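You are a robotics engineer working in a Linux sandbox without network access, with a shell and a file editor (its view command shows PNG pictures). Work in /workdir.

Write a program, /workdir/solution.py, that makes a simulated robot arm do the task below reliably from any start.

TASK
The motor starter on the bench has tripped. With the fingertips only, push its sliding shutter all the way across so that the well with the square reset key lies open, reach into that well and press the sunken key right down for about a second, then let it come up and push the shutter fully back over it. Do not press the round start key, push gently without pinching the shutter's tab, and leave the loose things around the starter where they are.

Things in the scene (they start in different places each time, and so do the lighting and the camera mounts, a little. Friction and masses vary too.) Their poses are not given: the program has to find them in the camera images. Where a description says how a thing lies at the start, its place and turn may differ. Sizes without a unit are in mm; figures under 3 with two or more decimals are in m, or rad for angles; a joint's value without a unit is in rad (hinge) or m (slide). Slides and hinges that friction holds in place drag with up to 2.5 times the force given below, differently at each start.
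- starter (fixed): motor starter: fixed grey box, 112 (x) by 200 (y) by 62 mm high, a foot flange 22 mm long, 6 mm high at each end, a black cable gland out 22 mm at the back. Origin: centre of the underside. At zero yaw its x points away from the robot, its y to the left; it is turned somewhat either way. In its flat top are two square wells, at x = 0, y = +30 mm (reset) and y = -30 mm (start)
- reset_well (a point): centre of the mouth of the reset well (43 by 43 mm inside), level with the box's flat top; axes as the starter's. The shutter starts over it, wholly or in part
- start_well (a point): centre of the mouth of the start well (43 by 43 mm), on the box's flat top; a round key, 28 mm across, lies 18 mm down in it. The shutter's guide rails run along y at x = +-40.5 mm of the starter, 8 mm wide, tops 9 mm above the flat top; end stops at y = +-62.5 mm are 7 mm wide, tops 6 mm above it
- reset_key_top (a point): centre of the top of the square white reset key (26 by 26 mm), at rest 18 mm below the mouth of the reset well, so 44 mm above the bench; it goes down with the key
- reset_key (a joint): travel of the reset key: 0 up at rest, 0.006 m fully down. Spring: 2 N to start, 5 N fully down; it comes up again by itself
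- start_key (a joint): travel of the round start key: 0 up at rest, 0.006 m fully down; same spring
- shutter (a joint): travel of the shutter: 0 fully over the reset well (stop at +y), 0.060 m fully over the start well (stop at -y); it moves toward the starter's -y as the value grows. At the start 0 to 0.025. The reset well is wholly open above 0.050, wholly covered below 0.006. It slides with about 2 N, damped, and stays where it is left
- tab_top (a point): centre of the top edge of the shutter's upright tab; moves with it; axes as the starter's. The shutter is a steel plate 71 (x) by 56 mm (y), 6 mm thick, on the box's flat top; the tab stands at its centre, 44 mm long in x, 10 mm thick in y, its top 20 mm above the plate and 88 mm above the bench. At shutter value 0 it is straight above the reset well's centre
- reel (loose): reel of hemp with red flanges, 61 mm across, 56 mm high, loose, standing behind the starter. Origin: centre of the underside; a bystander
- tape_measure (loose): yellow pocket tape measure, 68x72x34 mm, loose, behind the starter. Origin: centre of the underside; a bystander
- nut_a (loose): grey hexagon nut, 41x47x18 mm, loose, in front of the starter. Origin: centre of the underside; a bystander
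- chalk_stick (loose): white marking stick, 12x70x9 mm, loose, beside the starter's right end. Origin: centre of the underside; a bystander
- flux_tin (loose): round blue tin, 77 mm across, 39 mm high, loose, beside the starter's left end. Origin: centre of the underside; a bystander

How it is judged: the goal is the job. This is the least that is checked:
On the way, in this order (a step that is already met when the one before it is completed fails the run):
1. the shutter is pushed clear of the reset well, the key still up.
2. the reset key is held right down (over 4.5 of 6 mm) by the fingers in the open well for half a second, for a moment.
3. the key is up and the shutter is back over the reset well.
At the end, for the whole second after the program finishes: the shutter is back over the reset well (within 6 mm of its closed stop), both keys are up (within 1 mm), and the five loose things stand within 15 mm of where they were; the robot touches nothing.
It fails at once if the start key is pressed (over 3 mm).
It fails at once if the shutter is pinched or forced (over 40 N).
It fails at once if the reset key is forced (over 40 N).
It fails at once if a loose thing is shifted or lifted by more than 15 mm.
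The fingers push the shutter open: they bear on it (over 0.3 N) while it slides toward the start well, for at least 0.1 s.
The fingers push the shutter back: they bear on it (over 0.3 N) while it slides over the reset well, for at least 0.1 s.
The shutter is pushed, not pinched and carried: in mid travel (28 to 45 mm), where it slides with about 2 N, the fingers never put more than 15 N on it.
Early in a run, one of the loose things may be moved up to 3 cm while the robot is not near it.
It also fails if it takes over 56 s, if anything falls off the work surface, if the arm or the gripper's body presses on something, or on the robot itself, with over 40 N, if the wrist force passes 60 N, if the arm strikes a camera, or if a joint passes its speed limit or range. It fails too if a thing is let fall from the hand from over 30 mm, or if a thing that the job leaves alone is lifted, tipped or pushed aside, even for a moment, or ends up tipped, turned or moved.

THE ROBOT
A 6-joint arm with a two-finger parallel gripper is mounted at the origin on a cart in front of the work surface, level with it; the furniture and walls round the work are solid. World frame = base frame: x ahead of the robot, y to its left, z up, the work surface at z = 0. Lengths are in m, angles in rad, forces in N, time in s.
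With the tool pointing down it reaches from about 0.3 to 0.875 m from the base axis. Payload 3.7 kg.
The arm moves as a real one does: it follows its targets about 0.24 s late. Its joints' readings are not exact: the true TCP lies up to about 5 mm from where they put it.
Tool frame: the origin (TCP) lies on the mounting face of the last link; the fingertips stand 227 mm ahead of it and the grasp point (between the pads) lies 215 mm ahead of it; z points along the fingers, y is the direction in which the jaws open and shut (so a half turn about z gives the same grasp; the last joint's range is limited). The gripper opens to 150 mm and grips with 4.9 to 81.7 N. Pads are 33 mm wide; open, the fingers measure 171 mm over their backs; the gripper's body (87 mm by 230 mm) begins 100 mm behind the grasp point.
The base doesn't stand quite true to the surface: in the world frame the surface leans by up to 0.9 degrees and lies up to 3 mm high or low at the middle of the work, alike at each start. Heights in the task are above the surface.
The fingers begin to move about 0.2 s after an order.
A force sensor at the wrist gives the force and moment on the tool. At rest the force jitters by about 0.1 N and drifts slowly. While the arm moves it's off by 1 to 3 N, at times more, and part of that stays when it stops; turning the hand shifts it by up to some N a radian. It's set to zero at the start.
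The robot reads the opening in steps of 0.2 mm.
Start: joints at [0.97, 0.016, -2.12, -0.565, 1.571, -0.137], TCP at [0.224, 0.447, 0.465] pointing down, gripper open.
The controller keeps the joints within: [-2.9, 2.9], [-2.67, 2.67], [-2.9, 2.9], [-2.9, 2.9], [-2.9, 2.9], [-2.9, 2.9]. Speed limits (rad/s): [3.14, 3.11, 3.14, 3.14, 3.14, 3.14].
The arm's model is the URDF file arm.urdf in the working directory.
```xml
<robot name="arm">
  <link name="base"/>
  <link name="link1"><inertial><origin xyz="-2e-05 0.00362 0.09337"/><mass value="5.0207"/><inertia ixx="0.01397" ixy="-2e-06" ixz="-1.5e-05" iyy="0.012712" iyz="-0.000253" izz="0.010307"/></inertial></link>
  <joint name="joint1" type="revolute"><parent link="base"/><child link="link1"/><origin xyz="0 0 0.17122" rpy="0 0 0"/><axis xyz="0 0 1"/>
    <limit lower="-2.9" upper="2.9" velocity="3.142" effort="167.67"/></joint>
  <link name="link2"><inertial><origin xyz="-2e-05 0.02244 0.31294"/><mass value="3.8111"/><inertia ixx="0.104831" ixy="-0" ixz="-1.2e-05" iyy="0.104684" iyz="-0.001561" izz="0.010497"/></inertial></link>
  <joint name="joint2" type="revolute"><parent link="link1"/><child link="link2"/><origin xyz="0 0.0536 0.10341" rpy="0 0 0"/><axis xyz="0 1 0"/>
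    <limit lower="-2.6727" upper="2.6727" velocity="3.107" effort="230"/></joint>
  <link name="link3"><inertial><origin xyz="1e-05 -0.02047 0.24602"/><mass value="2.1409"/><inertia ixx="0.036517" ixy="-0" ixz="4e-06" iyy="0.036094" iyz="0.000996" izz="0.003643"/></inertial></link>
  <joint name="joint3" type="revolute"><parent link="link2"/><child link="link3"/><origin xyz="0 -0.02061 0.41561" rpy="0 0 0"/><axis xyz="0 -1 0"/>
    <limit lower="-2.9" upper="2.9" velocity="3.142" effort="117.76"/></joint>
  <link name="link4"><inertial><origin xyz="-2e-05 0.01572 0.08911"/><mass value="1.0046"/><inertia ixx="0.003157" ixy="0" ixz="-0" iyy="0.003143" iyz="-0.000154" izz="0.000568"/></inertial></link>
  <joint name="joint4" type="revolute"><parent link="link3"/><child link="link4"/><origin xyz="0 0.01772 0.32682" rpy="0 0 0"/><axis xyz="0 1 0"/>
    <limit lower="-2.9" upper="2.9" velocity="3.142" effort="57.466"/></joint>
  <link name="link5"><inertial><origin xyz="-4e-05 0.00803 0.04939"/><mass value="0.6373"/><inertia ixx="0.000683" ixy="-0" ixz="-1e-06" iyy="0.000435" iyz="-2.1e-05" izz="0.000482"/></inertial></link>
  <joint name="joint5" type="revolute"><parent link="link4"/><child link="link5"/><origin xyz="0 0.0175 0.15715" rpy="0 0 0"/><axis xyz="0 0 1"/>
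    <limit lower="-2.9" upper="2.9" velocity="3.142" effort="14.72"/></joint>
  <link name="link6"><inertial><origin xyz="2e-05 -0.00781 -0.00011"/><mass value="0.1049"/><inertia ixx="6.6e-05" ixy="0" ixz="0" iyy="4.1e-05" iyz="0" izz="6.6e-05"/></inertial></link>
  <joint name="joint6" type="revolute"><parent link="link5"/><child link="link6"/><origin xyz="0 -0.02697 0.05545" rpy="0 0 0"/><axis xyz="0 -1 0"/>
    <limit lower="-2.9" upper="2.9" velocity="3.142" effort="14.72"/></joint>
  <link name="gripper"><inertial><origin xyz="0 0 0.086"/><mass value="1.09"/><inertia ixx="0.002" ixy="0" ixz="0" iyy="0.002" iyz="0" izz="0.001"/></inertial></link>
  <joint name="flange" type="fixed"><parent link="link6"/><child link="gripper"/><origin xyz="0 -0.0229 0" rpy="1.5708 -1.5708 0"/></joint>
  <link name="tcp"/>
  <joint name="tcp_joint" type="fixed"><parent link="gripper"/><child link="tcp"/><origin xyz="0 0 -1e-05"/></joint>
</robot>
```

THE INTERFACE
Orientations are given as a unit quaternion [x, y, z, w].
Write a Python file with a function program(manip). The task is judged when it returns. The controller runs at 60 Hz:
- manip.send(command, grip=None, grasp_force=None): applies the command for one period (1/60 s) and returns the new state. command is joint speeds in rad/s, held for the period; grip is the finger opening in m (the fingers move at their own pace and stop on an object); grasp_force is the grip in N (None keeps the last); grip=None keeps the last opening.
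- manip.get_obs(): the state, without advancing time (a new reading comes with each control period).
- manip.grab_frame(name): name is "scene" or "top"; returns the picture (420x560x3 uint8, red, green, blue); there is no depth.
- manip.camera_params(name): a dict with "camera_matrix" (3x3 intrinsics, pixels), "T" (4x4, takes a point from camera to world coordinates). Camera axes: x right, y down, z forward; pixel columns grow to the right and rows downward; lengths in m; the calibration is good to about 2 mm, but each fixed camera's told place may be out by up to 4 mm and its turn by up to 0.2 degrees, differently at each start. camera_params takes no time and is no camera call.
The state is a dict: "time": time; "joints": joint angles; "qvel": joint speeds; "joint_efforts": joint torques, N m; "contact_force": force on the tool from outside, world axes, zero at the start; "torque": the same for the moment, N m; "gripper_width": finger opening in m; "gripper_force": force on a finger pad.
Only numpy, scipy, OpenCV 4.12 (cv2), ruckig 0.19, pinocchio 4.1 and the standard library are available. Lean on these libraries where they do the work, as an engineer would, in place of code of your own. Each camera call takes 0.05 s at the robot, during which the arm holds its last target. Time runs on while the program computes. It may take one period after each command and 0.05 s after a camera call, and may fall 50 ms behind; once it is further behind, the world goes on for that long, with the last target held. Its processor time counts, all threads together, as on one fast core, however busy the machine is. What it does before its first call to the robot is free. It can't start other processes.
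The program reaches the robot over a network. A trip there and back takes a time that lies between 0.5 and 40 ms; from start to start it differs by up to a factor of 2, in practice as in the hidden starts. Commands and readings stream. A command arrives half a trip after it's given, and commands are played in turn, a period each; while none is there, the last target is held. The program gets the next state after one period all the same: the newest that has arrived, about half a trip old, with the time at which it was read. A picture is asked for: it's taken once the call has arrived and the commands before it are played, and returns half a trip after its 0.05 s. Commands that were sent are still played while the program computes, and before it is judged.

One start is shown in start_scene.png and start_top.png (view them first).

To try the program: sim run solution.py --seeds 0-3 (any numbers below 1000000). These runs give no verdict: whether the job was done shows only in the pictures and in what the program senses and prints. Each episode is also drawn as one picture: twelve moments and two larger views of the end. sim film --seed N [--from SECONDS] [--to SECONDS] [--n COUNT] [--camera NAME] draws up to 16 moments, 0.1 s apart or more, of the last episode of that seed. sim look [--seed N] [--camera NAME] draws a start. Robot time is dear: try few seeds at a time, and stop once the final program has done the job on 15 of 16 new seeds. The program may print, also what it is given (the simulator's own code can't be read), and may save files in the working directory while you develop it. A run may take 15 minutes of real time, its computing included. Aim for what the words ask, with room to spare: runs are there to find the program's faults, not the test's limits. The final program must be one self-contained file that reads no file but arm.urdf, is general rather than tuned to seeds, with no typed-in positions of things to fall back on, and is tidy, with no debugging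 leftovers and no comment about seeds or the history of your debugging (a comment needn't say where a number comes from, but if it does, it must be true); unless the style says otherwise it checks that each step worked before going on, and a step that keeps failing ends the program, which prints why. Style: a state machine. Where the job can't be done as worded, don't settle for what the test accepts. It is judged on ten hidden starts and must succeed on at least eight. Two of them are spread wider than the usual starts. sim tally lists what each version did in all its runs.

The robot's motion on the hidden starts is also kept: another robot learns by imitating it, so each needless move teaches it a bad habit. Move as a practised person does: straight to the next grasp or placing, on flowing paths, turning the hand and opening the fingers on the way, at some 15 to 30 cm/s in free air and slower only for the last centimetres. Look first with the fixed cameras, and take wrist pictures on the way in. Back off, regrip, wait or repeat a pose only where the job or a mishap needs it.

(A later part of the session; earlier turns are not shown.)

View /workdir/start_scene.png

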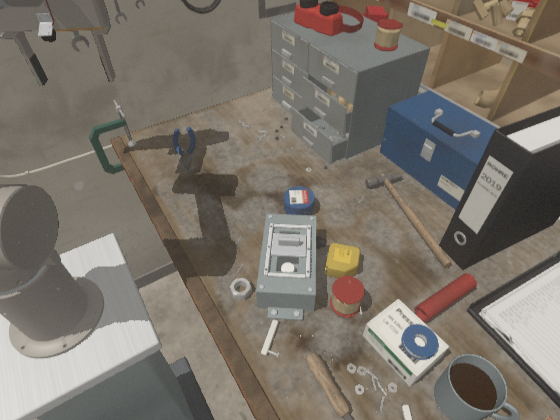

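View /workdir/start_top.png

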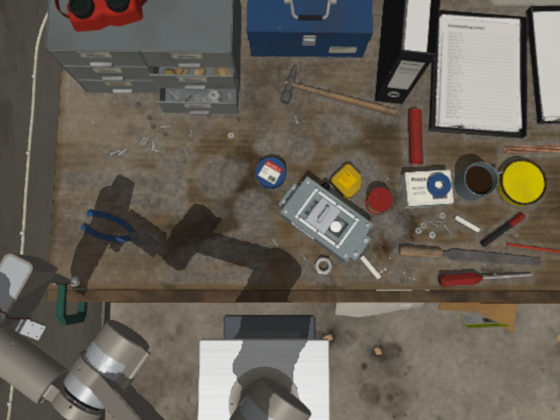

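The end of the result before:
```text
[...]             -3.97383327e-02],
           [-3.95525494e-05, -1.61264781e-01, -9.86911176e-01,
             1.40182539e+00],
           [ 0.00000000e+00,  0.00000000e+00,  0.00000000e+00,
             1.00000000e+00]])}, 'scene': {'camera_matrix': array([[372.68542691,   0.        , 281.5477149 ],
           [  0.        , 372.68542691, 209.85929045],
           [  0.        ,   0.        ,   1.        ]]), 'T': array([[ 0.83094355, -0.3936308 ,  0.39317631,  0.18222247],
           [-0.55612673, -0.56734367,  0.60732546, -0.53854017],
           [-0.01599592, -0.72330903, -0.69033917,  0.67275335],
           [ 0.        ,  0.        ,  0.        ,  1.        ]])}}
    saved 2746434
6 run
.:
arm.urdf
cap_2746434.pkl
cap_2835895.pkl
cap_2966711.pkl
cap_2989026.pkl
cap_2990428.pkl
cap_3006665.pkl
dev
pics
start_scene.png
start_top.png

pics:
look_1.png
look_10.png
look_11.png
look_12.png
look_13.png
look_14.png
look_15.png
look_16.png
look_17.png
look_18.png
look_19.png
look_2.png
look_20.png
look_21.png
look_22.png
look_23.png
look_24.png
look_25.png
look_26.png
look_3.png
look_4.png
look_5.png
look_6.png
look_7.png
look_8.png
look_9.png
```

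```bash
cd /workdir; i=0; for k in 2966711 2989026 2835895 2990428 3006665 2746434; do mv cap_$k.pkl dev/cap$i.pkl; i=$((i+1)); done
cat > dev/v1.py <<'E'
import numpy as np,cv2,pickle,time
def proj(c,P):
    T=c['T'];p=(P-T[:3,3])@T[:3,:3]@c['camera_matrix'].T
    return p[...,:2]/p[...,2:]
def rect(im,c,o,yaw,hx,hy,res):
    x=np.arange(-hx,hx+res/2,res);y=np.arange(-hy,hy+res/2,res)
    X,Y=np.meshgrid(x,y,indexing='ij');cs,sn=np.cos(yaw),np.sin(yaw)
    P=np.stack([o[0]+cs*X-sn*Y,o[1]+sn*X+cs*Y,0*X+o[2]],-1)
    return cv2.remap(im,proj(c,P).astype(np.float32),None,cv2.INTER_CUBIC)
rows=[]
for i in range(6):
    d=pickle.load(open(f'dev/cap{i}.pkl','rb'))
    im,c=d['top'];g=im.min(2).astype(np.float32);res=.003
    R=rect(g,c,(.55,0,.07),0,.36,.51,res);best=(-1,)
    for yaw in np.radians(np.arange(-80,81,2)):
        a=np.arange(-35,36)*res;X,Y=np.meshgrid(a,a,indexing='ij');u=np.cos(yaw)*X+np.sin(yaw)*Y;v=-np.sin(yaw)*X+np.cos(yaw)*Y
        fr=(abs(u)<.0445)&(abs(v)<.066)&~((abs(u)<.0365)&(abs(v)<.059));out=(abs(u)<.054)&(abs(v)<.08)&~((abs(u)<.0445)&(abs(v)<.066))
        k=(fr/fr.sum()-out/out.sum()).astype(np.float32)
        Rh=cv2.morphologyEx(R,cv2.MORPH_TOPHAT,np.ones((6,6)))
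        s=cv2.filter2D(Rh,-1,k);j=np.unravel_index(s.argmax(),s.shape)
        if s[j]>best[0]:best=(s[j],.19+j[0]*res,-.51+j[1]*res,yaw)
    print(best)
    rows.append(cv2.hconcat([rect(d[n][0],d[n][1],(best[1],best[2],.07),best[3],.07,.11,.0005) for n in d]))
cv2.imwrite('/tmp/z.png',cv2.vconcat([cv2.hconcat(rows[2*i:2*i+2]) for i in range(3)])[...,::-1])
E
python3 dev/v1.py
```

View /tmp/z.png

```text
(np.float32(53.728622), np.float64(0.463), np.float64(-0.032999999999999974), np.float64(-0.3839724354387525))
(np.float32(43.174026), np.float64(0.517), np.float64(-0.387), np.float64(0.06981317007977318))
(np.float32(52.278458), np.float64(0.499), np.float64(-0.030000000000000027), np.float64(-0.6283185307179586))
(np.float32(46.59217), np.float64(0.52), np.float64(-0.399), np.float64(0.10471975511965978))
(np.float32(47.955456), np.float64(0.514), np.float64(-0.393), np.float64(0.10471975511965978))
(np.float32(44.28759), np.float64(0.517), np.float64(-0.393), np.float64(0.10471975511965978))
```

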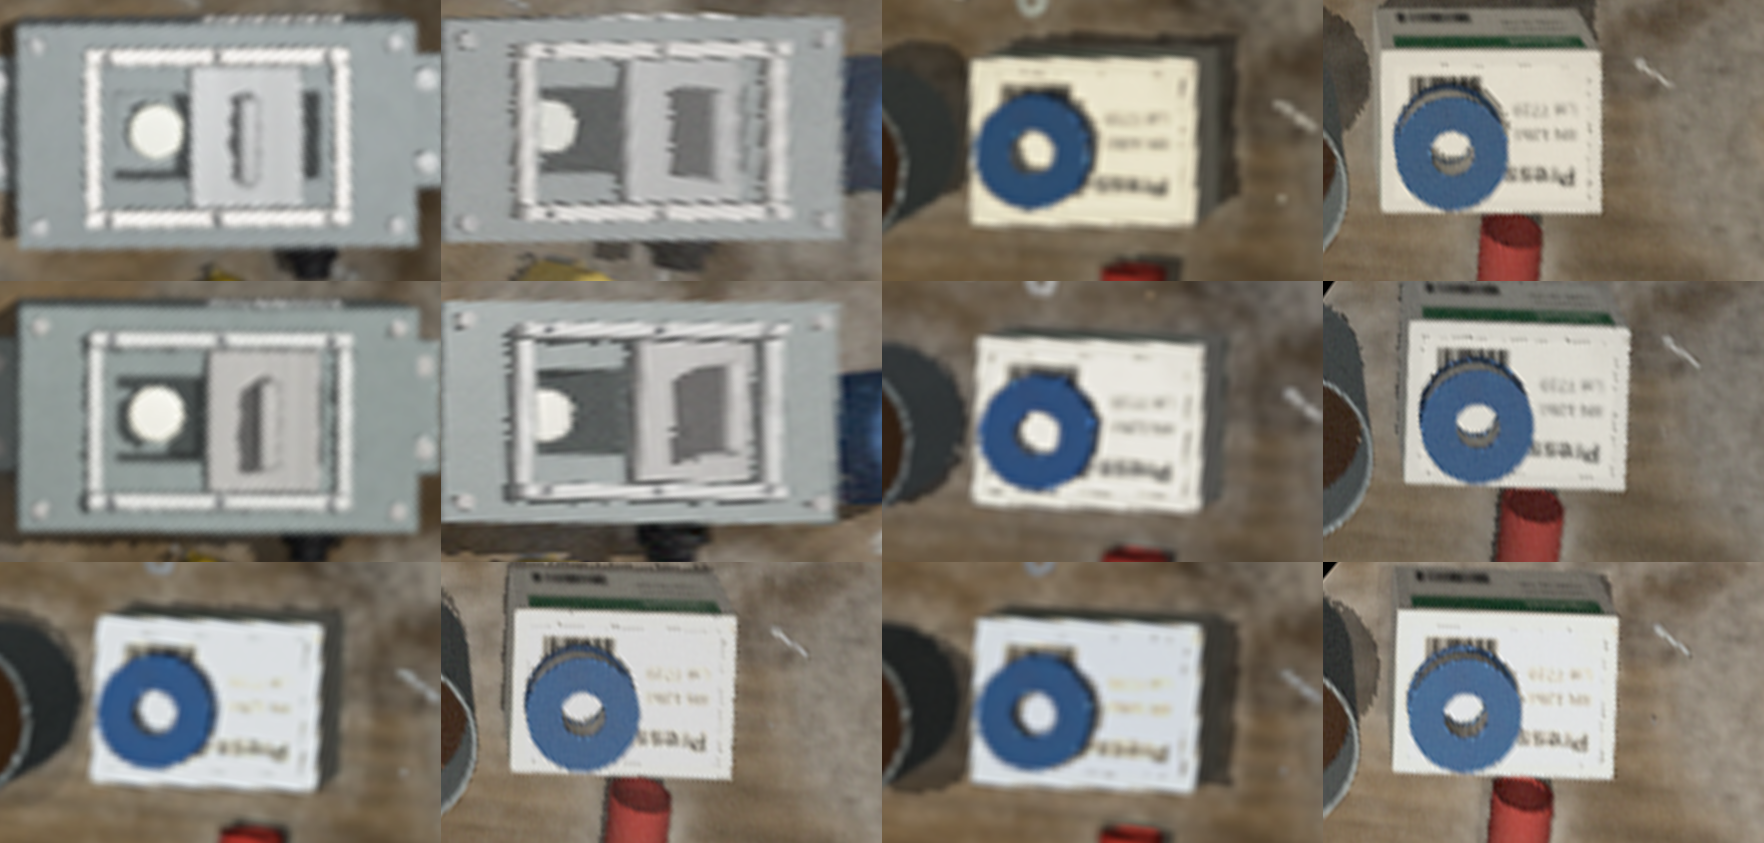

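```bash
cd /workdir; for s in $(seq 12 47); do for c in top scene; do p=$(sim look --seed $s --camera $c | awk '{print $2}'); mv $p dev/look_${s}_$c.png; done; done
cat > dev/vis.py <<'E'
import cv2
import numpy as np
from scipy import ndimage, optimize
from scipy.spatial.transform import Rotation

BOX_TOP = 0.062
RAIL_X, RAIL_TOP = 0.0405, BOX_TOP + 0.009
STOP_Y, STOP_TOP = 0.0625, BOX_TOP + 0.006
WELL_Y = 0.030
PLATE_HALF, PLATE_TOP = 0.028, BOX_TOP + 0.006
TAB_HALF, TAB_TOP = 0.005, 0.088
SHUTTER_TRAVEL = 0.060

def turn(yaw):
    c, s = np.cos(yaw), np.sin(yaw)
    return np.array([[c, -s, 0.0], [s, c, 0.0], [0.0, 0.0, 1.0]])

def grid(xs, ys, z):
    return np.stack(np.broadcast_arrays(np.asarray(xs)[:, None], np.asarray(ys)[None, :], z), axis=-1)

class Pose:
    def __init__(self, origin, yaw):
        self.origin, self.yaw, self.axes = np.array(origin, float), yaw, turn(yaw)
    def to_world(self, points):
        return np.asarray(points) @ self.axes.T + self.origin
    def to_local(self, points):
        return (np.asarray(points) - self.origin) @ self.axes

class View:
    def __init__(self, image, params):
        self.white = image.min(axis=2).astype(np.float32)
        self.eye = params["T"][:3, 3]
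        self.projector = params["T"][:3, :3] @ params["camera_matrix"].T
    def sample(self, points):
        rays = (points - self.eye) @ self.projector
        pixels = (rays[..., :2] / rays[..., 2:]).astype(np.float32)
        return cv2.remap(self.white, pixels, None, cv2.INTER_LINEAR)

FLANK = 0.009
def search_frame(view):
    cell = 0.003
    xs, ys = np.arange(0.2, 0.9, cell), np.arange(-0.55, 0.55, cell)
    plan = np.log(view.sample(grid(xs, ys, RAIL_TOP)) + 40)
    ...
E
cat > dev/v2.py <<'E'
import sys;sys.path.insert(0,'dev')
from vis import *
import pickle,time
def search_frame(view):
    cell=0.003; n=301; mid=n//2
    centre=np.array([0.55,0.0])
    span=(np.arange(n)-mid)*cell
    plan=view.sample(grid(centre[0]+span,centre[1]+span,RAIL_TOP))
    def bars(img,axis,offset,length):
        size=[1,1]; size[axis]=2*round(length/cell/2)+1
        line=cv2.blur(img,tuple(size)); k=round(FLANK/cell)
        ridge=line-np.maximum(np.roll(line,k,axis),np.roll(line,-k,axis))
        o=int(offset/cell+.5); o2=round(2*offset/cell)-o
        return np.minimum(np.roll(ridge,o,axis),np.roll(ridge,-o2,axis))
    out=[]
    for yaw in np.radians(np.arange(-88,90,4)):
        R=turn(yaw)[:2,:2]; M=np.c_[R.T,mid-R.T@[mid,mid]]
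        img=cv2.warpAffine(plan,M,(n,n),flags=cv2.INTER_LINEAR|cv2.WARP_INVERSE_MAP)
        s=np.minimum(bars(img,0,RAIL_X,.11),bars(img,1,STOP_Y,.066))
        j=np.unravel_index(s.argmax(),s.shape)
        out.append((s[j],*(centre+R@span[list(j)]),yaw))
    return sorted(out,reverse=True)
if __name__=='__main__':
  caps=[pickle.load(open(f'dev/cap{i}.pkl','rb')) for i in range(6)]
  tiles=[]
  for i in range(49):
    im=cv2.imread(f'dev/look_{i}_top.png' if i<48 else 'start_top.png')[...,::-1]
    c=caps[i if i<6 else 3]['top'][1]
    v=View(im,c);t=time.process_time();o=search_frame(v);t=time.process_time()-t
    b=o[0];sec=[x for x in o if np.hypot(x[1]-b[1],x[2]-b[2])>.015 or abs(x[3]-b[3])>.3][0]
    print(i,np.round(b,3),np.round(sec,3),round(t,3))
    P=Pose((b[1],b[2],0),b[3]).to_world(grid(np.arange(-.055,.055,.0006),np.arange(-.075,.075,.0006),.068))
    r=(P-v.eye)@v.projector
    tiles.append(cv2.remap(np.ascontiguousarray(im),(r[...,:2]/r[...,2:]).astype(np.float32),None,cv2.INTER_CUBIC))
  cv2.imwrite('/tmp/z.png',cv2.vconcat([cv2.hconcat(tiles[7*i:7*i+7]) for i in range(7)])[...,::-1])
E
python3 dev/v2.py
```

View /tmp/z.png

```text
0 [ 3.876e+01  4.620e-01 -3.200e-02 -3.490e-01] [ 8.368  0.416 -0.092  1.257] 0.071
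1 [2.1988e+01 5.3700e-01 1.4000e-02 7.0000e-02] [ 6.771  0.58   0.091 -1.326] 0.059
2 [ 3.3128e+01  4.9900e-01 -3.0000e-02 -6.2800e-01] [11.477  0.433 -0.029 -1.257] 0.073
3 [ 3.0226e+01  4.8000e-01 -2.3000e-02 -1.4000e-01] [ 6.67   0.434 -0.078  0.419] 0.064
4 [ 8.868  0.506 -0.034 -0.279] [ 5.289  0.451 -0.362 -0.14 ] 0.062
5 [21.719  0.442  0.078 -0.489] [5.903 0.386 0.019 1.257] 0.069
6 [ 9.592  0.446  0.03  -0.279] [ 4.645  0.466 -0.384  1.187] 0.059
7 [20.93   0.55   0.071 -0.489] [3.937 0.608 0.099 0.908] 0.072
8 [ 5.94   0.464 -0.382  1.257] [ 5.848  0.434 -0.012 -0.209] 0.063
9 [27.111  0.464 -0.125  0.279] [ 6.156  0.435 -0.421 -0.419] 0.063
10 [ 5.2183e+01  5.1900e-01 -4.8000e-02 -4.1900e-01] [ 6.742  0.533  0.08  -0.209] 0.068
11 [3.2104e+01 4.1500e-01 3.0000e-02 0.0000e+00] [ 5.379  0.36  -0.049  0.698] 0.061
12 [ 8.012  0.461 -0.018 -0.279] [ 6.212  0.446 -0.067 -0.349] 0.073
13 [34.988  0.484 -0.04  -0.349] [ 7.097  0.982 -0.107  1.396] 0.062
14 [3.5615e+01 4.5700e-01 3.0000e-02 2.7900e-01] [ 7.194  0.42  -0.064  0.838] 0.062
15 [13.345  0.511  0.045 -0.559] [ 4.818  0.447 -0.006  1.117] 0.07
16 [ 1.9741e+01  5.7900e-01  1.4000e-02 -2.7900e-01] [12.394  0.561 -0.034 -0.419] 0.059
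17 [27.13   0.546 -0.177 -0.349] [ 5.944  0.565 -0.132 -0.209] 0.071
18 [ 4.2938e+01  4.8800e-01  6.0000e-03 -3.4900e-01] [ 9.569  0.441 -0.053  1.187] 0.065
19 [43.18   0.505  0.157 -0.349] [6.104 0.457 0.093 1.396] 0.063
20 [38.232  0.5   -0.086  0.279] [ 6.01   0.535 -0.071  1.326] 0.067
21 [37.683  0.463  0.065 -0.559] [ 7.778  0.412 -0.392 -0.419] 0.06
22 [16.063  0.507 -0.078  0.07 ] [5.298 0.398 0.368 0.279] 0.073
23 [43.229  0.483 -0.068 -0.559] [ 5.007  0.421 -0.043 -0.209] 0.064
24 [ 8.822  0.526 -0.025  0.14 ] [8.525 0.514 0.027 0.279] 0.059
25 [26.963  0.537 -0.06  -0.419] [ 6.007  0.423 -0.353  1.187] 0.069
26 [48.214  0.457 -0.088  0.07 ] [ 7.111  0.46  -0.129 -0.07 ] 0.059
27 [21.101  0.48   0.026  0.349] [8.025e+00 4.340e-01 6.000e-03 4.890e-01] 0.069
28 [ 2.9786e+01  5.6400e-01  1.0000e-02 -1.4000e-01] [18.418  0.554 -0.042 -0.279] 0.064
29 [ 3.4872e+01  4.8600e-01 -1.1000e-02 -4.1900e-01] [7.135 0.568 0.119 1.396] 0.052
30 [22.757  0.459 -0.127 -0.14 ] [ 8.012  0.442 -0.412 -0.419] 0.068
31 [20.6    0.527 -0.12  -0.489] [11.308  0.543 -0.13  -0.559] 0.053
32 [ 7.866  0.444 -0.046 -0.14 ] [ 5.324  0.437 -0.112 -0.07 ] 0.069
33 [36.629  0.421 -0.093 -0.559] [ 5.857  0.386 -0.154 -0.419] 0.052
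34 [21.406  0.511  0.039  0.   ] [5.009 0.501 0.146 0.559] 0.069
35 [4.0969e+01 5.4900e-01 3.5000e-02 5.5900e-01] [10.693  0.566 -0.039 -1.047] 0.05
36 [22.683  0.452 -0.081 -0.419] [ 4.787  0.401 -0.138  1.257] 0.051
37 [28.846  0.445 -0.045  0.349] [ 7.062  0.471 -0.106  0.559] 0.052
38 [24.473  0.517 -0.047  0.07 ] [13.516  0.519 -0.1   -0.07 ] 0.053
39 [ 2.0758e+01  5.0700e-01 -1.2000e-02 -2.0900e-01] [ 6.35   0.496 -0.083 -0.14 ] 0.05
40 [46.533  0.505 -0.071 -0.489] [ 7.704  0.397 -0.15  -0.698] 0.048
41 [34.399  0.445 -0.048  0.559] [ 6.201  0.485 -0.105  0.698] 0.049
42 [21.171  0.492 -0.07   0.07 ] [6.25  0.418 0.09  1.257] 0.053
43 [30.426  0.453 -0.062  0.14 ] [ 5.505  0.444 -0.012  0.279] 0.048
44 [28.369  0.548 -0.103  0.279] [ 6.516  0.421 -0.397  1.466] 0.048
45 [49.428  0.486 -0.088 -0.14 ] [ 8.601  0.41  -0.159  0.977] 0.05
46 [28.624  0.574 -0.085 -0.14 ] [12.815  0.972 -0.114  1.396] 0.048
47 [26.474  0.485 -0.102 -0.977] [ 7.95   1.017 -0.099 -1.187] 0.05
48 [50.468  0.454 -0.127 -0.628] [ 8.933  0.484 -0.156 -0.838] 0.048
```

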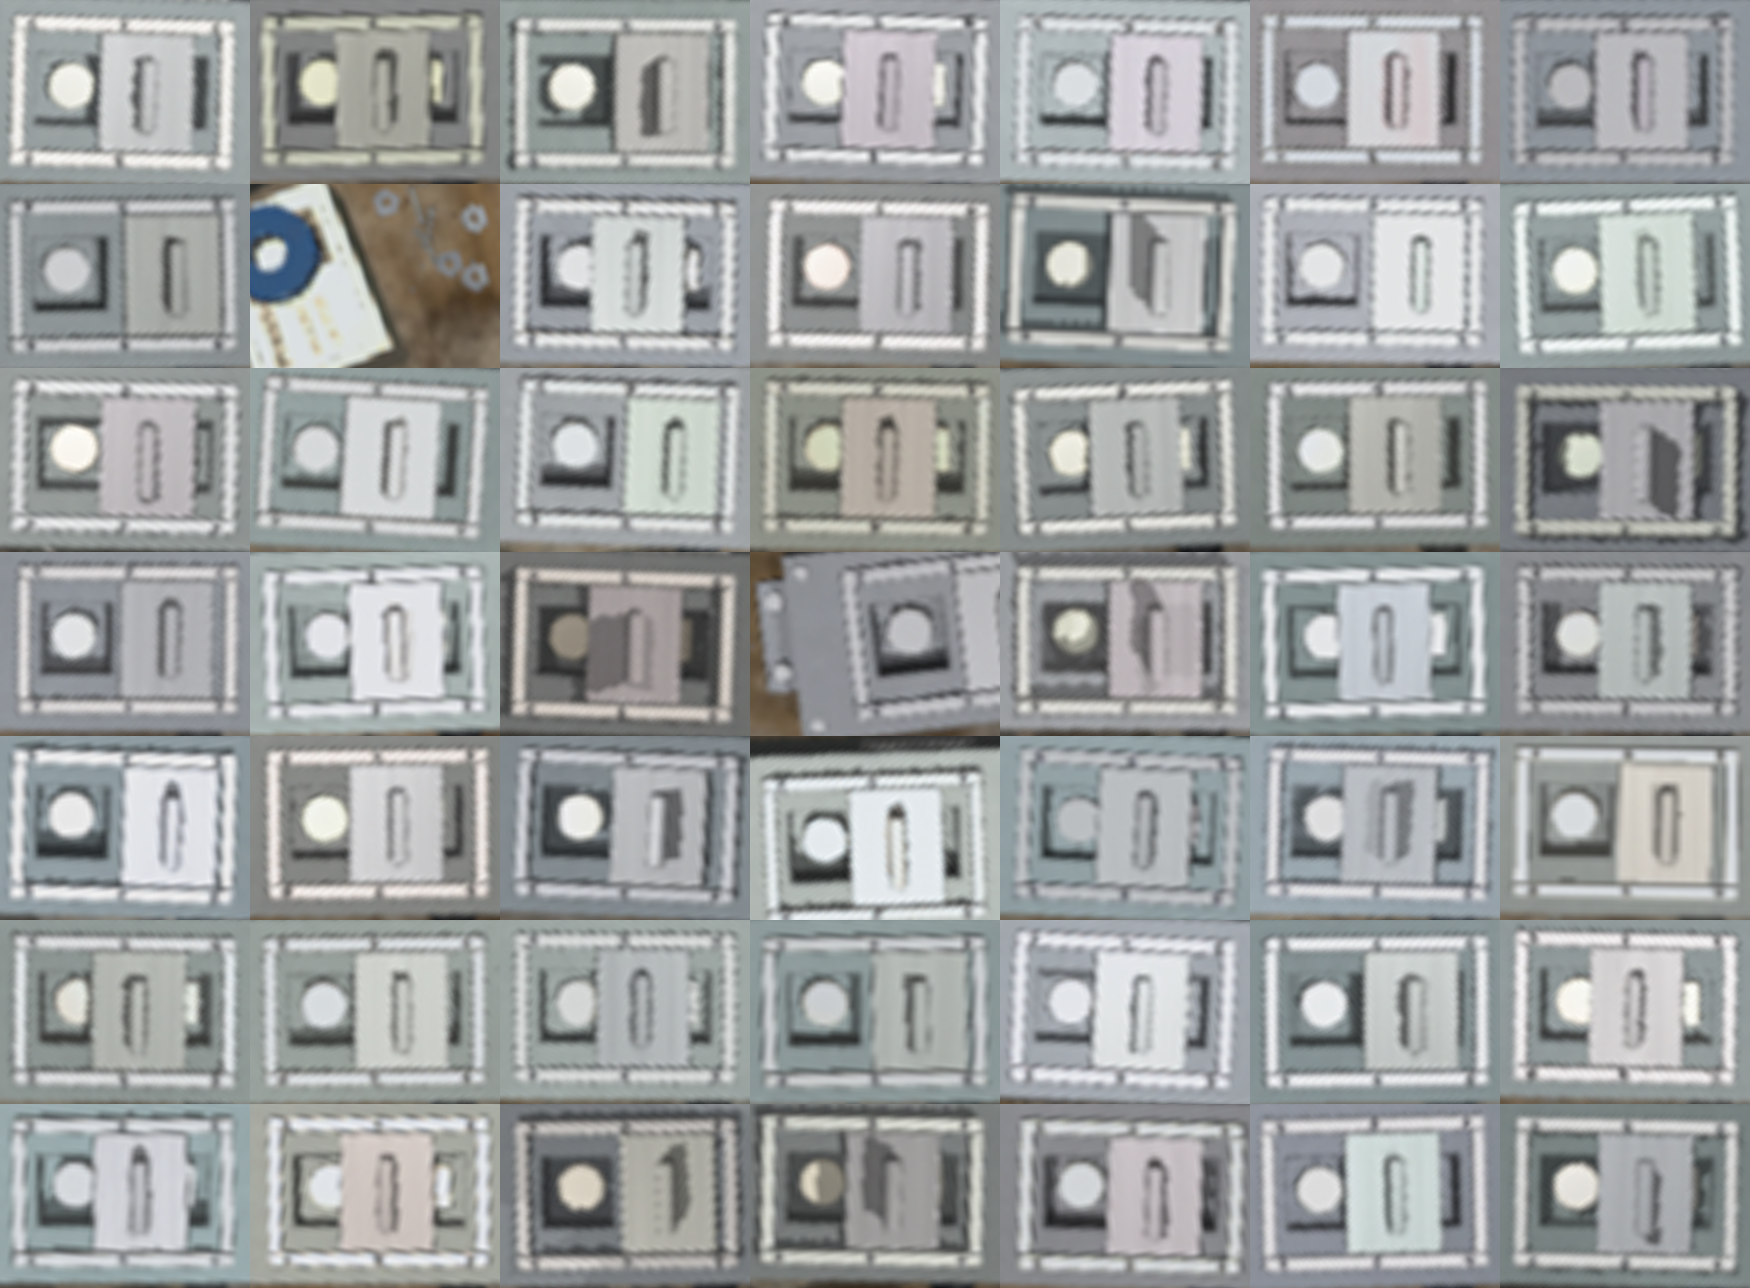

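```bash
cd /workdir; cat > dev/vis.py <<'E'
import cv2
import numpy as np
from scipy.optimize import minimize
from scipy.spatial.transform import Rotation

# The starter, in its own frame (m).
BOX_HALF_X, BOX_HALF_Y, BOX_TOP = 0.056, 0.100, 0.062
RAIL_IN, RAIL_OUT, RAIL_TOP = 0.0365, 0.0445, 0.071
STOP_IN, STOP_OUT, STOP_TOP = 0.059, 0.066, 0.068
PLATE_HALF_X, PLATE_HALF_Y, PLATE_TOP = 0.0355, 0.028, 0.068
TAB_HALF_X, TAB_HALF_Y, TAB_TOP = 0.022, 0.005, 0.088
WELL_Y, SHUTTER_TRAVEL = 0.030, 0.060
KEY_TOP, KEY_BOTTOM, START_KEY_RADIUS = 0.044, 0.038, 0.014

X, Y, Z = np.eye(3)

# ------------------------------------------------------------------ vision

# Straight edges: (axis across the edge, place on that axis, half length, height,
# side that is the brighter).
STARTER_EDGES = [edge for side in (-1, 1) for edge in (
    (0, side * BOX_HALF_X, BOX_HALF_Y, BOX_TOP, -side),
    (1, side * BOX_HALF_Y, BOX_HALF_X, BOX_TOP, -side),
    (0, side * RAIL_OUT, STOP_OUT, RAIL_TOP, -side),
    (0, side * RAIL_IN, STOP_IN, RAIL_TOP, side),
    (1, side * STOP_OUT, RAIL_OUT, STOP_TOP, -side),
    (1, side * STOP_IN, RAIL_IN, STOP_TOP, side))]


class Frame:
    """A level frame in the world."""

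    def __init__(self, origin, yaw):
        self.origin, self.yaw = np.array(origin, float), yaw
        self.axes = Rotation.from_rotvec(yaw * Z).as_matrix()

    def to_world(self, points):
        return points @ self.axes.T + self.origin

    def to_local(self, points):
        return (points - self.origin) @ self.axes


class View:
    """One calibrated picture, reduced to its whiteness (the least colour channel)."""

    def __init__(self, image, params):
        self.whiteness = image.min(axis=2).astype(np.float32)
        self.eye = params["T"][:3, 3]
        self.projector = params["T"][:3, :3] @ params["camera_matrix"].T

    def sample(self, points):
        """Whiteness at an (m, n, 3) array of world points."""
        rays = (points - self.eye) @ self.projector
        pixels = (rays[..., :2] / rays[..., 2:]).astype(np.float32)
        return cv2.remap(self.whiteness, pixels, None, cv2.INTER_LINEAR,
                         borderMode=cv2.BORDER_REPLICATE)

    def match(self, probes, frame, shifts=np.zeros((1, 3))):
        """How well the probed edges show (-1 to 1), for each shift within the frame."""
        bright, dark = (self.sample(frame.to_world(p + shifts[:, None])) for p in probes)
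        return saturate(bright - dark).mean(axis=1)


def saturate(step):
    """Squash brightness steps, so that faint edges count nearly as much as strong ones."""
    return step / (np.abs(step) + 15)


def edge_probes(edges):
    """Pairs of points that straddle the edges: (bright side, dark side)."""
    bright, dark = [], []
    for axis, place, half_length, height, side in edges:
        across, along = (X, Y) if axis == 0 else (Y, X)
        steps = np.linspace(-0.92, 0.92, round(half_length / 0.0015)) * half_length
        line = place * across + height * Z + steps[:, None] * along
        bright.append(line + 0.002 * side * across)
        dark.append(line - 0.002 * side * across)
    return np.vstack(bright), np.vstack(dark)


def search_bench(view):
    """Match the starter's edges all over the reachable bench; best distinct frames first."""
    cell, mid = 0.0035, 128
    centre = np.array([0.55, 0.0, 0.0])
    span = np.arange(-mid, mid + 1) * cell
    plan = view.sample(centre + span[:, None, None] * X + span[:, None] * Y + STOP_TOP * Z)
    found = []
    for yaw in np.radians(np.arange(-88, 90, 4)):
        turned = Frame(centre, yaw)
        rotation = turned.axes[:2, :2].T
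        warp = np.c_[rotation, mid - rotation @ [mid, mid]]
        image = cv2.warpAffine(plan, warp, plan.shape,
                               flags=cv2.INTER_LINEAR | cv2.WARP_INVERSE_MAP,
                               borderMode=cv2.BORDER_REPLICATE)
        steps = [saturate(np.roll(image, -1, axis) - image) for axis in (0, 1)]
        score = np.zeros_like(image)
        for axis, place, half_length, _, side in STARTER_EDGES:
            length = 2 * int(half_length / cell) - 1
            line = cv2.blur(steps[axis], (length, 1) if axis == 0 else (1, length))
            score += side * np.roll(line, -round(place / cell - 0.5), axis)
        _, best, _, (column, row) = cv2.minMaxLoc(score)
        found.append((best, Frame(turned.to_world(span[row] * X + span[column] * Y), yaw)))
    frames = []
    for sc, frame in sorted(found, key=lambda item: -item[0]):
        frame.sc=sc/12
        if all(np.linalg.norm(frame.origin - other.origin) > 0.015 for other in frames):
            frames.append(frame)
    return frames


def fit_starter(view, guess):
    """Refine a guess of the starter's frame in one view; returns (frame, match)."""
    probes = edge_probes(STARTER_EDGES)
    span = np.linspace(-0.0125, 0.0125, 11)
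    shifts = (span[:, None, None] * X + span[:, None] * Y).reshape(-1, 3)
    origin = guess.to_world(shifts[view.match(probes, guess, shifts).argmax()])

    def frame_at(p):
        return Frame(origin + 0.001 * (p[0] * X + p[1] * Y), guess.yaw + np.radians(p[2]))

    fit = minimize(lambda p: -view.match(probes, frame_at(p))[0], np.zeros(3),
                   method="Nelder-Mead",
                   options={"initial_simplex": 1.5 * np.eye(4, 3), "xatol": 0.05, "fatol": 1e-3})
    return frame_at(fit.x), -fit.fun


def shutter_curve(fits):
    probes = edge_probes([edge for side in (-1, 1) for edge in (
        (1, WELL_Y + side * PLATE_HALF_Y, PLATE_HALF_X, PLATE_TOP, -side),
        (1, WELL_Y + side * TAB_HALF_Y, TAB_HALF_X, TAB_TOP, -side))])
    travels = np.linspace(0, SHUTTER_TRAVEL, 121)
    return travels,sum(view.match(probes, frame, -travels[:, None] * Y) for view, frame in fits)
E
cat > dev/v3.py <<'E'
import sys;sys.path.insert(0,'dev')
from vis import *
import pickle,time
cv2.setNumThreads(1)
np.set_printoptions(suppress=True,precision=1)
caps=[pickle.load(open(f'dev/cap{i}.pkl','rb')) for i in range(6)]
tiles=[]
for i in range(49):
    im=cv2.imread(f'dev/look_{i}_top.png' if i<48 else 'start_top.png')[...,::-1]
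    c=caps[i if i<6 else 3]['top'][1]
    v=View(im,c);t=time.process_time();o=search_bench(v);t1=time.process_time()
    f,m=fit_starter(v,o[0]);t2=time.process_time();f2,m2=fit_starter(v,o[1])
    tr,cu=shutter_curve([(v,f)]);s=tr[cu.argmax()]
    print(i,f.origin*1e3,'yaw %.1f coarse %.2f %.2f fine %.2f %.2f t %.3f %.3f s %.1f %.2f/%.2f'%(np.degrees(f.yaw),o[0].sc,o[1].sc,m,m2,t1-t,t2-t1,s*1e3,cu.max(),cu[abs(tr-s)>.005].max()))
    if i<6:
        w=View(*caps[i]['scene']);g,mm=fit_starter(w,f);tr,cu=shutter_curve([(w,g)]);s2=tr[cu.argmax()]
        print('    scene',(g.origin-f.origin)*1e3,np.degrees(g.yaw-f.yaw),mm,s2*1e3,cu.max(),cu[abs(tr-s2)>.005].max())
    P=f.to_world(np.arange(-.055,.055,.0006)[:,None,None]*X+np.arange(-.075,.075,.0006)[:,None]*Y+.068*Z)
    r=(P-v.eye)@v.projector
    T=cv2.remap(np.ascontiguousarray(im),(r[...,:2]/r[...,2:]).astype(np.float32),None,cv2.INTER_CUBIC)
    for e in(-.028,.028):
        u=int((.075+.03-s+e)/.0006);cv2.line(T,(u,0),(u,50),(255,0,0))
    tiles.append(T)
cv2.imwrite('/tmp/z.png',cv2.vconcat([cv2.hconcat(tiles[7*i:7*i+7]) for i in range(7)])[...,::-1])
E
OPENBLAS_NUM_THREADS=1 python3 dev/v3.py
```

View /tmp/z.png

```text
0 [461. -34.   0.] yaw -21.6 coarse 0.58 0.24 fine 0.71 0.08 t 0.265 0.020 s 15.0 0.57/0.26
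    scene [-3.2  1.2  0. ] 0.15820412969393027 0.6903465986251831 15.0 0.66605955 0.23392296
1 [535.6  11.8   0. ] yaw 4.7 coarse 0.55 0.24 fine 0.67 0.16 t 0.174 0.016 s 23.5 0.35/0.25
    scene [ 3.3 -6.4  0. ] 0.021984250541989225 0.6974990367889404 23.0 0.59525144 0.29004124
2 [498.8 -29.5   0. ] yaw -36.3 coarse 0.63 0.25 fine 0.70 0.09 t 0.162 0.013 s 8.5 0.64/0.37
    scene [-6.2 -0.3  0. ] 0.06275554114644283 0.7467926144599915 7.5 0.7530617 0.32068223
3 [478.2 -23.6   0. ] yaw -9.5 coarse 0.51 0.26 fine 0.66 0.27 t 0.146 0.014 s 19.0 0.32/0.25
    scene [-0.9  1.4  0. ] -0.028963838762422825 0.6996552348136902 21.5 0.7103859 0.2675728
4 [506.3 -33.3   0. ] yaw -17.2 coarse 0.47 0.25 fine 0.66 0.16 t 0.187 0.017 s 11.5 0.44/0.26
    scene [ 1.2 -1.3  0. ] 0.18900522479708315 0.7290379405021667 12.0 0.5287148 0.27870795
5 [439.6  77.6   0. ] yaw -28.0 coarse 0.57 0.25 fine 0.68 0.11 t 0.215 0.023 s 17.0 0.50/0.31
    scene [ 1.1 -1.5  0. ] -0.007231651776044144 0.725802481174469 17.5 0.73908055 0.18842405
6 [445.4  29.3   0. ] yaw -16.0 coarse 0.53 0.21 fine 0.63 0.15 t 0.156 0.012 s 18.5 0.45/0.26
7 [549.6  70.4   0. ] yaw -27.1 coarse 0.35 0.23 fine 0.64 0.35 t 0.111 0.010 s 1.0 0.46/0.29
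8 [474.2  40.2   0. ] yaw 20.1 coarse 0.48 0.25 fine 0.70 0.45 t 0.102 0.013 s 1.5 0.38/0.18
9 [ 463.1 -126.     0. ] yaw 14.7 coarse 0.59 0.26 fine 0.72 0.26 t 0.121 0.010 s 22.5 0.33/0.22
10 [518.5 -47.3   0. ] yaw -25.3 coarse 0.63 0.26 fine 0.68 0.26 t 0.126 0.011 s 13.0 0.51/0.28
11 [412.9  27.3   0. ] yaw -2.4 coarse 0.50 0.24 fine 0.67 0.05 t 0.097 0.011 s 8.5 0.65/0.33
12 [457.6 -19.4   0. ] yaw -16.5 coarse 0.51 0.25 fine 0.64 0.22 t 0.106 0.011 s 1.5 0.27/0.20
13 [483.5 -38.6   0. ] yaw -17.9 coarse 0.54 0.25 fine 0.68 0.11 t 0.099 0.013 s 16.5 0.43/0.30
14 [455.5  28.2   0. ] yaw 14.5 coarse 0.53 0.24 fine 0.68 0.12 t 0.149 0.015 s 15.5 0.39/0.23
15 [508.4  44.5   0. ] yaw -35.1 coarse 0.51 0.24 fine 0.64 0.13 t 0.117 0.010 s 19.0 0.58/0.27
16 [576.7  16.4   0. ] yaw -18.1 coarse 0.54 0.26 fine 0.68 0.41 t 0.121 0.012 s 4.0 0.45/0.19
17 [ 544.9 -175.8    0. ] yaw -20.9 coarse 0.47 0.27 fine 0.63 0.27 t 0.141 0.013 s 21.5 0.20/0.19
18 [486.5   7.4   0. ] yaw -17.5 coarse 0.62 0.30 fine 0.67 0.29 t 0.144 0.014 s 22.0 0.41/0.25
19 [502.  159.8   0. ] yaw -19.1 coarse 0.64 0.27 fine 0.70 0.11 t 0.119 0.011 s 20.0 0.55/0.24
20 [499.3 -86.1   0. ] yaw 15.8 coarse 0.56 0.23 fine 0.61 0.24 t 0.110 0.013 s 18.0 0.58/0.32
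21 [461.7  67.4   0. ] yaw -32.1 coarse 0.61 0.25 fine 0.71 0.11 t 0.163 0.014 s 7.0 0.44/0.21
22 [505.9 -78.4   0. ] yaw 5.6 coarse 0.52 0.30 fine 0.65 0.16 t 0.124 0.014 s 16.5 0.45/0.17
23 [482.2 -69.    0. ] yaw -33.8 coarse 0.62 0.23 fine 0.67 0.23 t 0.174 0.017 s 23.0 0.58/0.23
24 [512.6  24.9   0. ] yaw 14.8 coarse 0.44 0.26 fine 0.64 0.40 t 0.161 0.015 s 2.0 0.39/0.17
25 [534.3 -57.6   0. ] yaw -24.1 coarse 0.57 0.25 fine 0.73 0.19 t 0.131 0.013 s 13.5 0.66/0.36
26 [455.6 -88.1   0. ] yaw 4.9 coarse 0.56 0.27 fine 0.64 0.28 t 0.139 0.013 s 12.0 0.30/0.19
27 [477.5  25.8   0. ] yaw 19.5 coarse 0.60 0.25 fine 0.67 0.11 t 0.163 0.016 s 19.0 0.43/0.29
28 [561.7   9.    0. ] yaw -9.3 coarse 0.51 0.26 fine 0.70 0.43 t 0.159 0.015 s 2.0 0.46/0.21
29 [484.5  -7.6   0. ] yaw -23.7 coarse 0.59 0.25 fine 0.65 0.25 t 0.164 0.014 s 18.5 0.47/0.31
30 [ 457.9 -125.8    0. ] yaw -10.6 coarse 0.56 0.26 fine 0.69 0.17 t 0.178 0.018 s 11.0 0.71/0.33
31 [ 537.  -125.9    0. ] yaw -25.9 coarse 0.45 0.29 fine 0.68 0.47 t 0.140 0.014 s 16.0 0.42/0.25
32 [443.1 -44.4   0. ] yaw -10.5 coarse 0.47 0.24 fine 0.64 0.15 t 0.148 0.019 s 19.0 0.30/0.25
33 [419.9 -90.6   0. ] yaw -33.3 coarse 0.63 0.26 fine 0.75 0.22 t 0.183 0.014 s 22.0 0.45/0.30
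34 [508.2  39.3   0. ] yaw -0.8 coarse 0.55 0.23 fine 0.70 0.10 t 0.203 0.018 s 7.0 0.45/0.26
35 [548.8  34.4   0. ] yaw 31.1 coarse 0.58 0.24 fine 0.71 0.28 t 0.155 0.015 s 22.0 0.39/0.19
36 [450.7 -81.    0. ] yaw -23.4 coarse 0.49 0.25 fine 0.68 0.18 t 0.171 0.019 s 12.5 0.45/0.25
37 [442.5 -44.8   0. ] yaw 20.0 coarse 0.54 0.22 fine 0.68 0.15 t 0.180 0.018 s 17.0 0.24/0.21
38 [516.7 -47.9   0. ] yaw 4.6 coarse 0.49 0.23 fine 0.68 0.13 t 0.172 0.016 s 3.0 0.51/0.10
39 [506.  -12.9   0. ] yaw -14.6 coarse 0.57 0.24 fine 0.67 0.11 t 0.160 0.015 s 18.5 0.47/0.30
40 [505.  -70.5   0. ] yaw -27.3 coarse 0.63 0.27 fine 0.70 0.42 t 0.144 0.016 s 9.0 0.64/0.20
41 [443.4 -49.9   0. ] yaw 30.7 coarse 0.56 0.25 fine 0.68 0.26 t 0.163 0.021 s 25.5 0.24/0.20
42 [489.5 -71.8   0. ] yaw 4.1 coarse 0.54 0.24 fine 0.69 0.06 t 0.209 0.028 s 18.0 0.30/0.18
43 [449.7 -61.    0. ] yaw 8.0 coarse 0.61 0.24 fine 0.71 0.04 t 0.157 0.018 s 26.0 0.25/0.24
44 [ 547.2 -103.4    0. ] yaw 16.8 coarse 0.59 0.23 fine 0.70 0.16 t 0.205 0.018 s 5.0 0.56/0.26
45 [482.7 -89.7   0. ] yaw -8.9 coarse 0.61 0.25 fine 0.74 0.19 t 0.188 0.017 s 17.5 0.59/0.38
46 [574.6 -81.9   0. ] yaw -9.4 coarse 0.55 0.22 fine 0.71 0.10 t 0.176 0.015 s 16.5 0.47/0.26
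47 [ 483.2 -100.7    0. ] yaw -54.5 coarse 0.53 0.25 fine 0.64 0.22 t 0.181 0.018 s 17.5 0.50/0.35
48 [ 453.4 -125.4    0. ] yaw -37.4 coarse 0.57 0.22 fine 0.67 0.14 t 0.135 0.014 s 19.0 0.45/0.34
```

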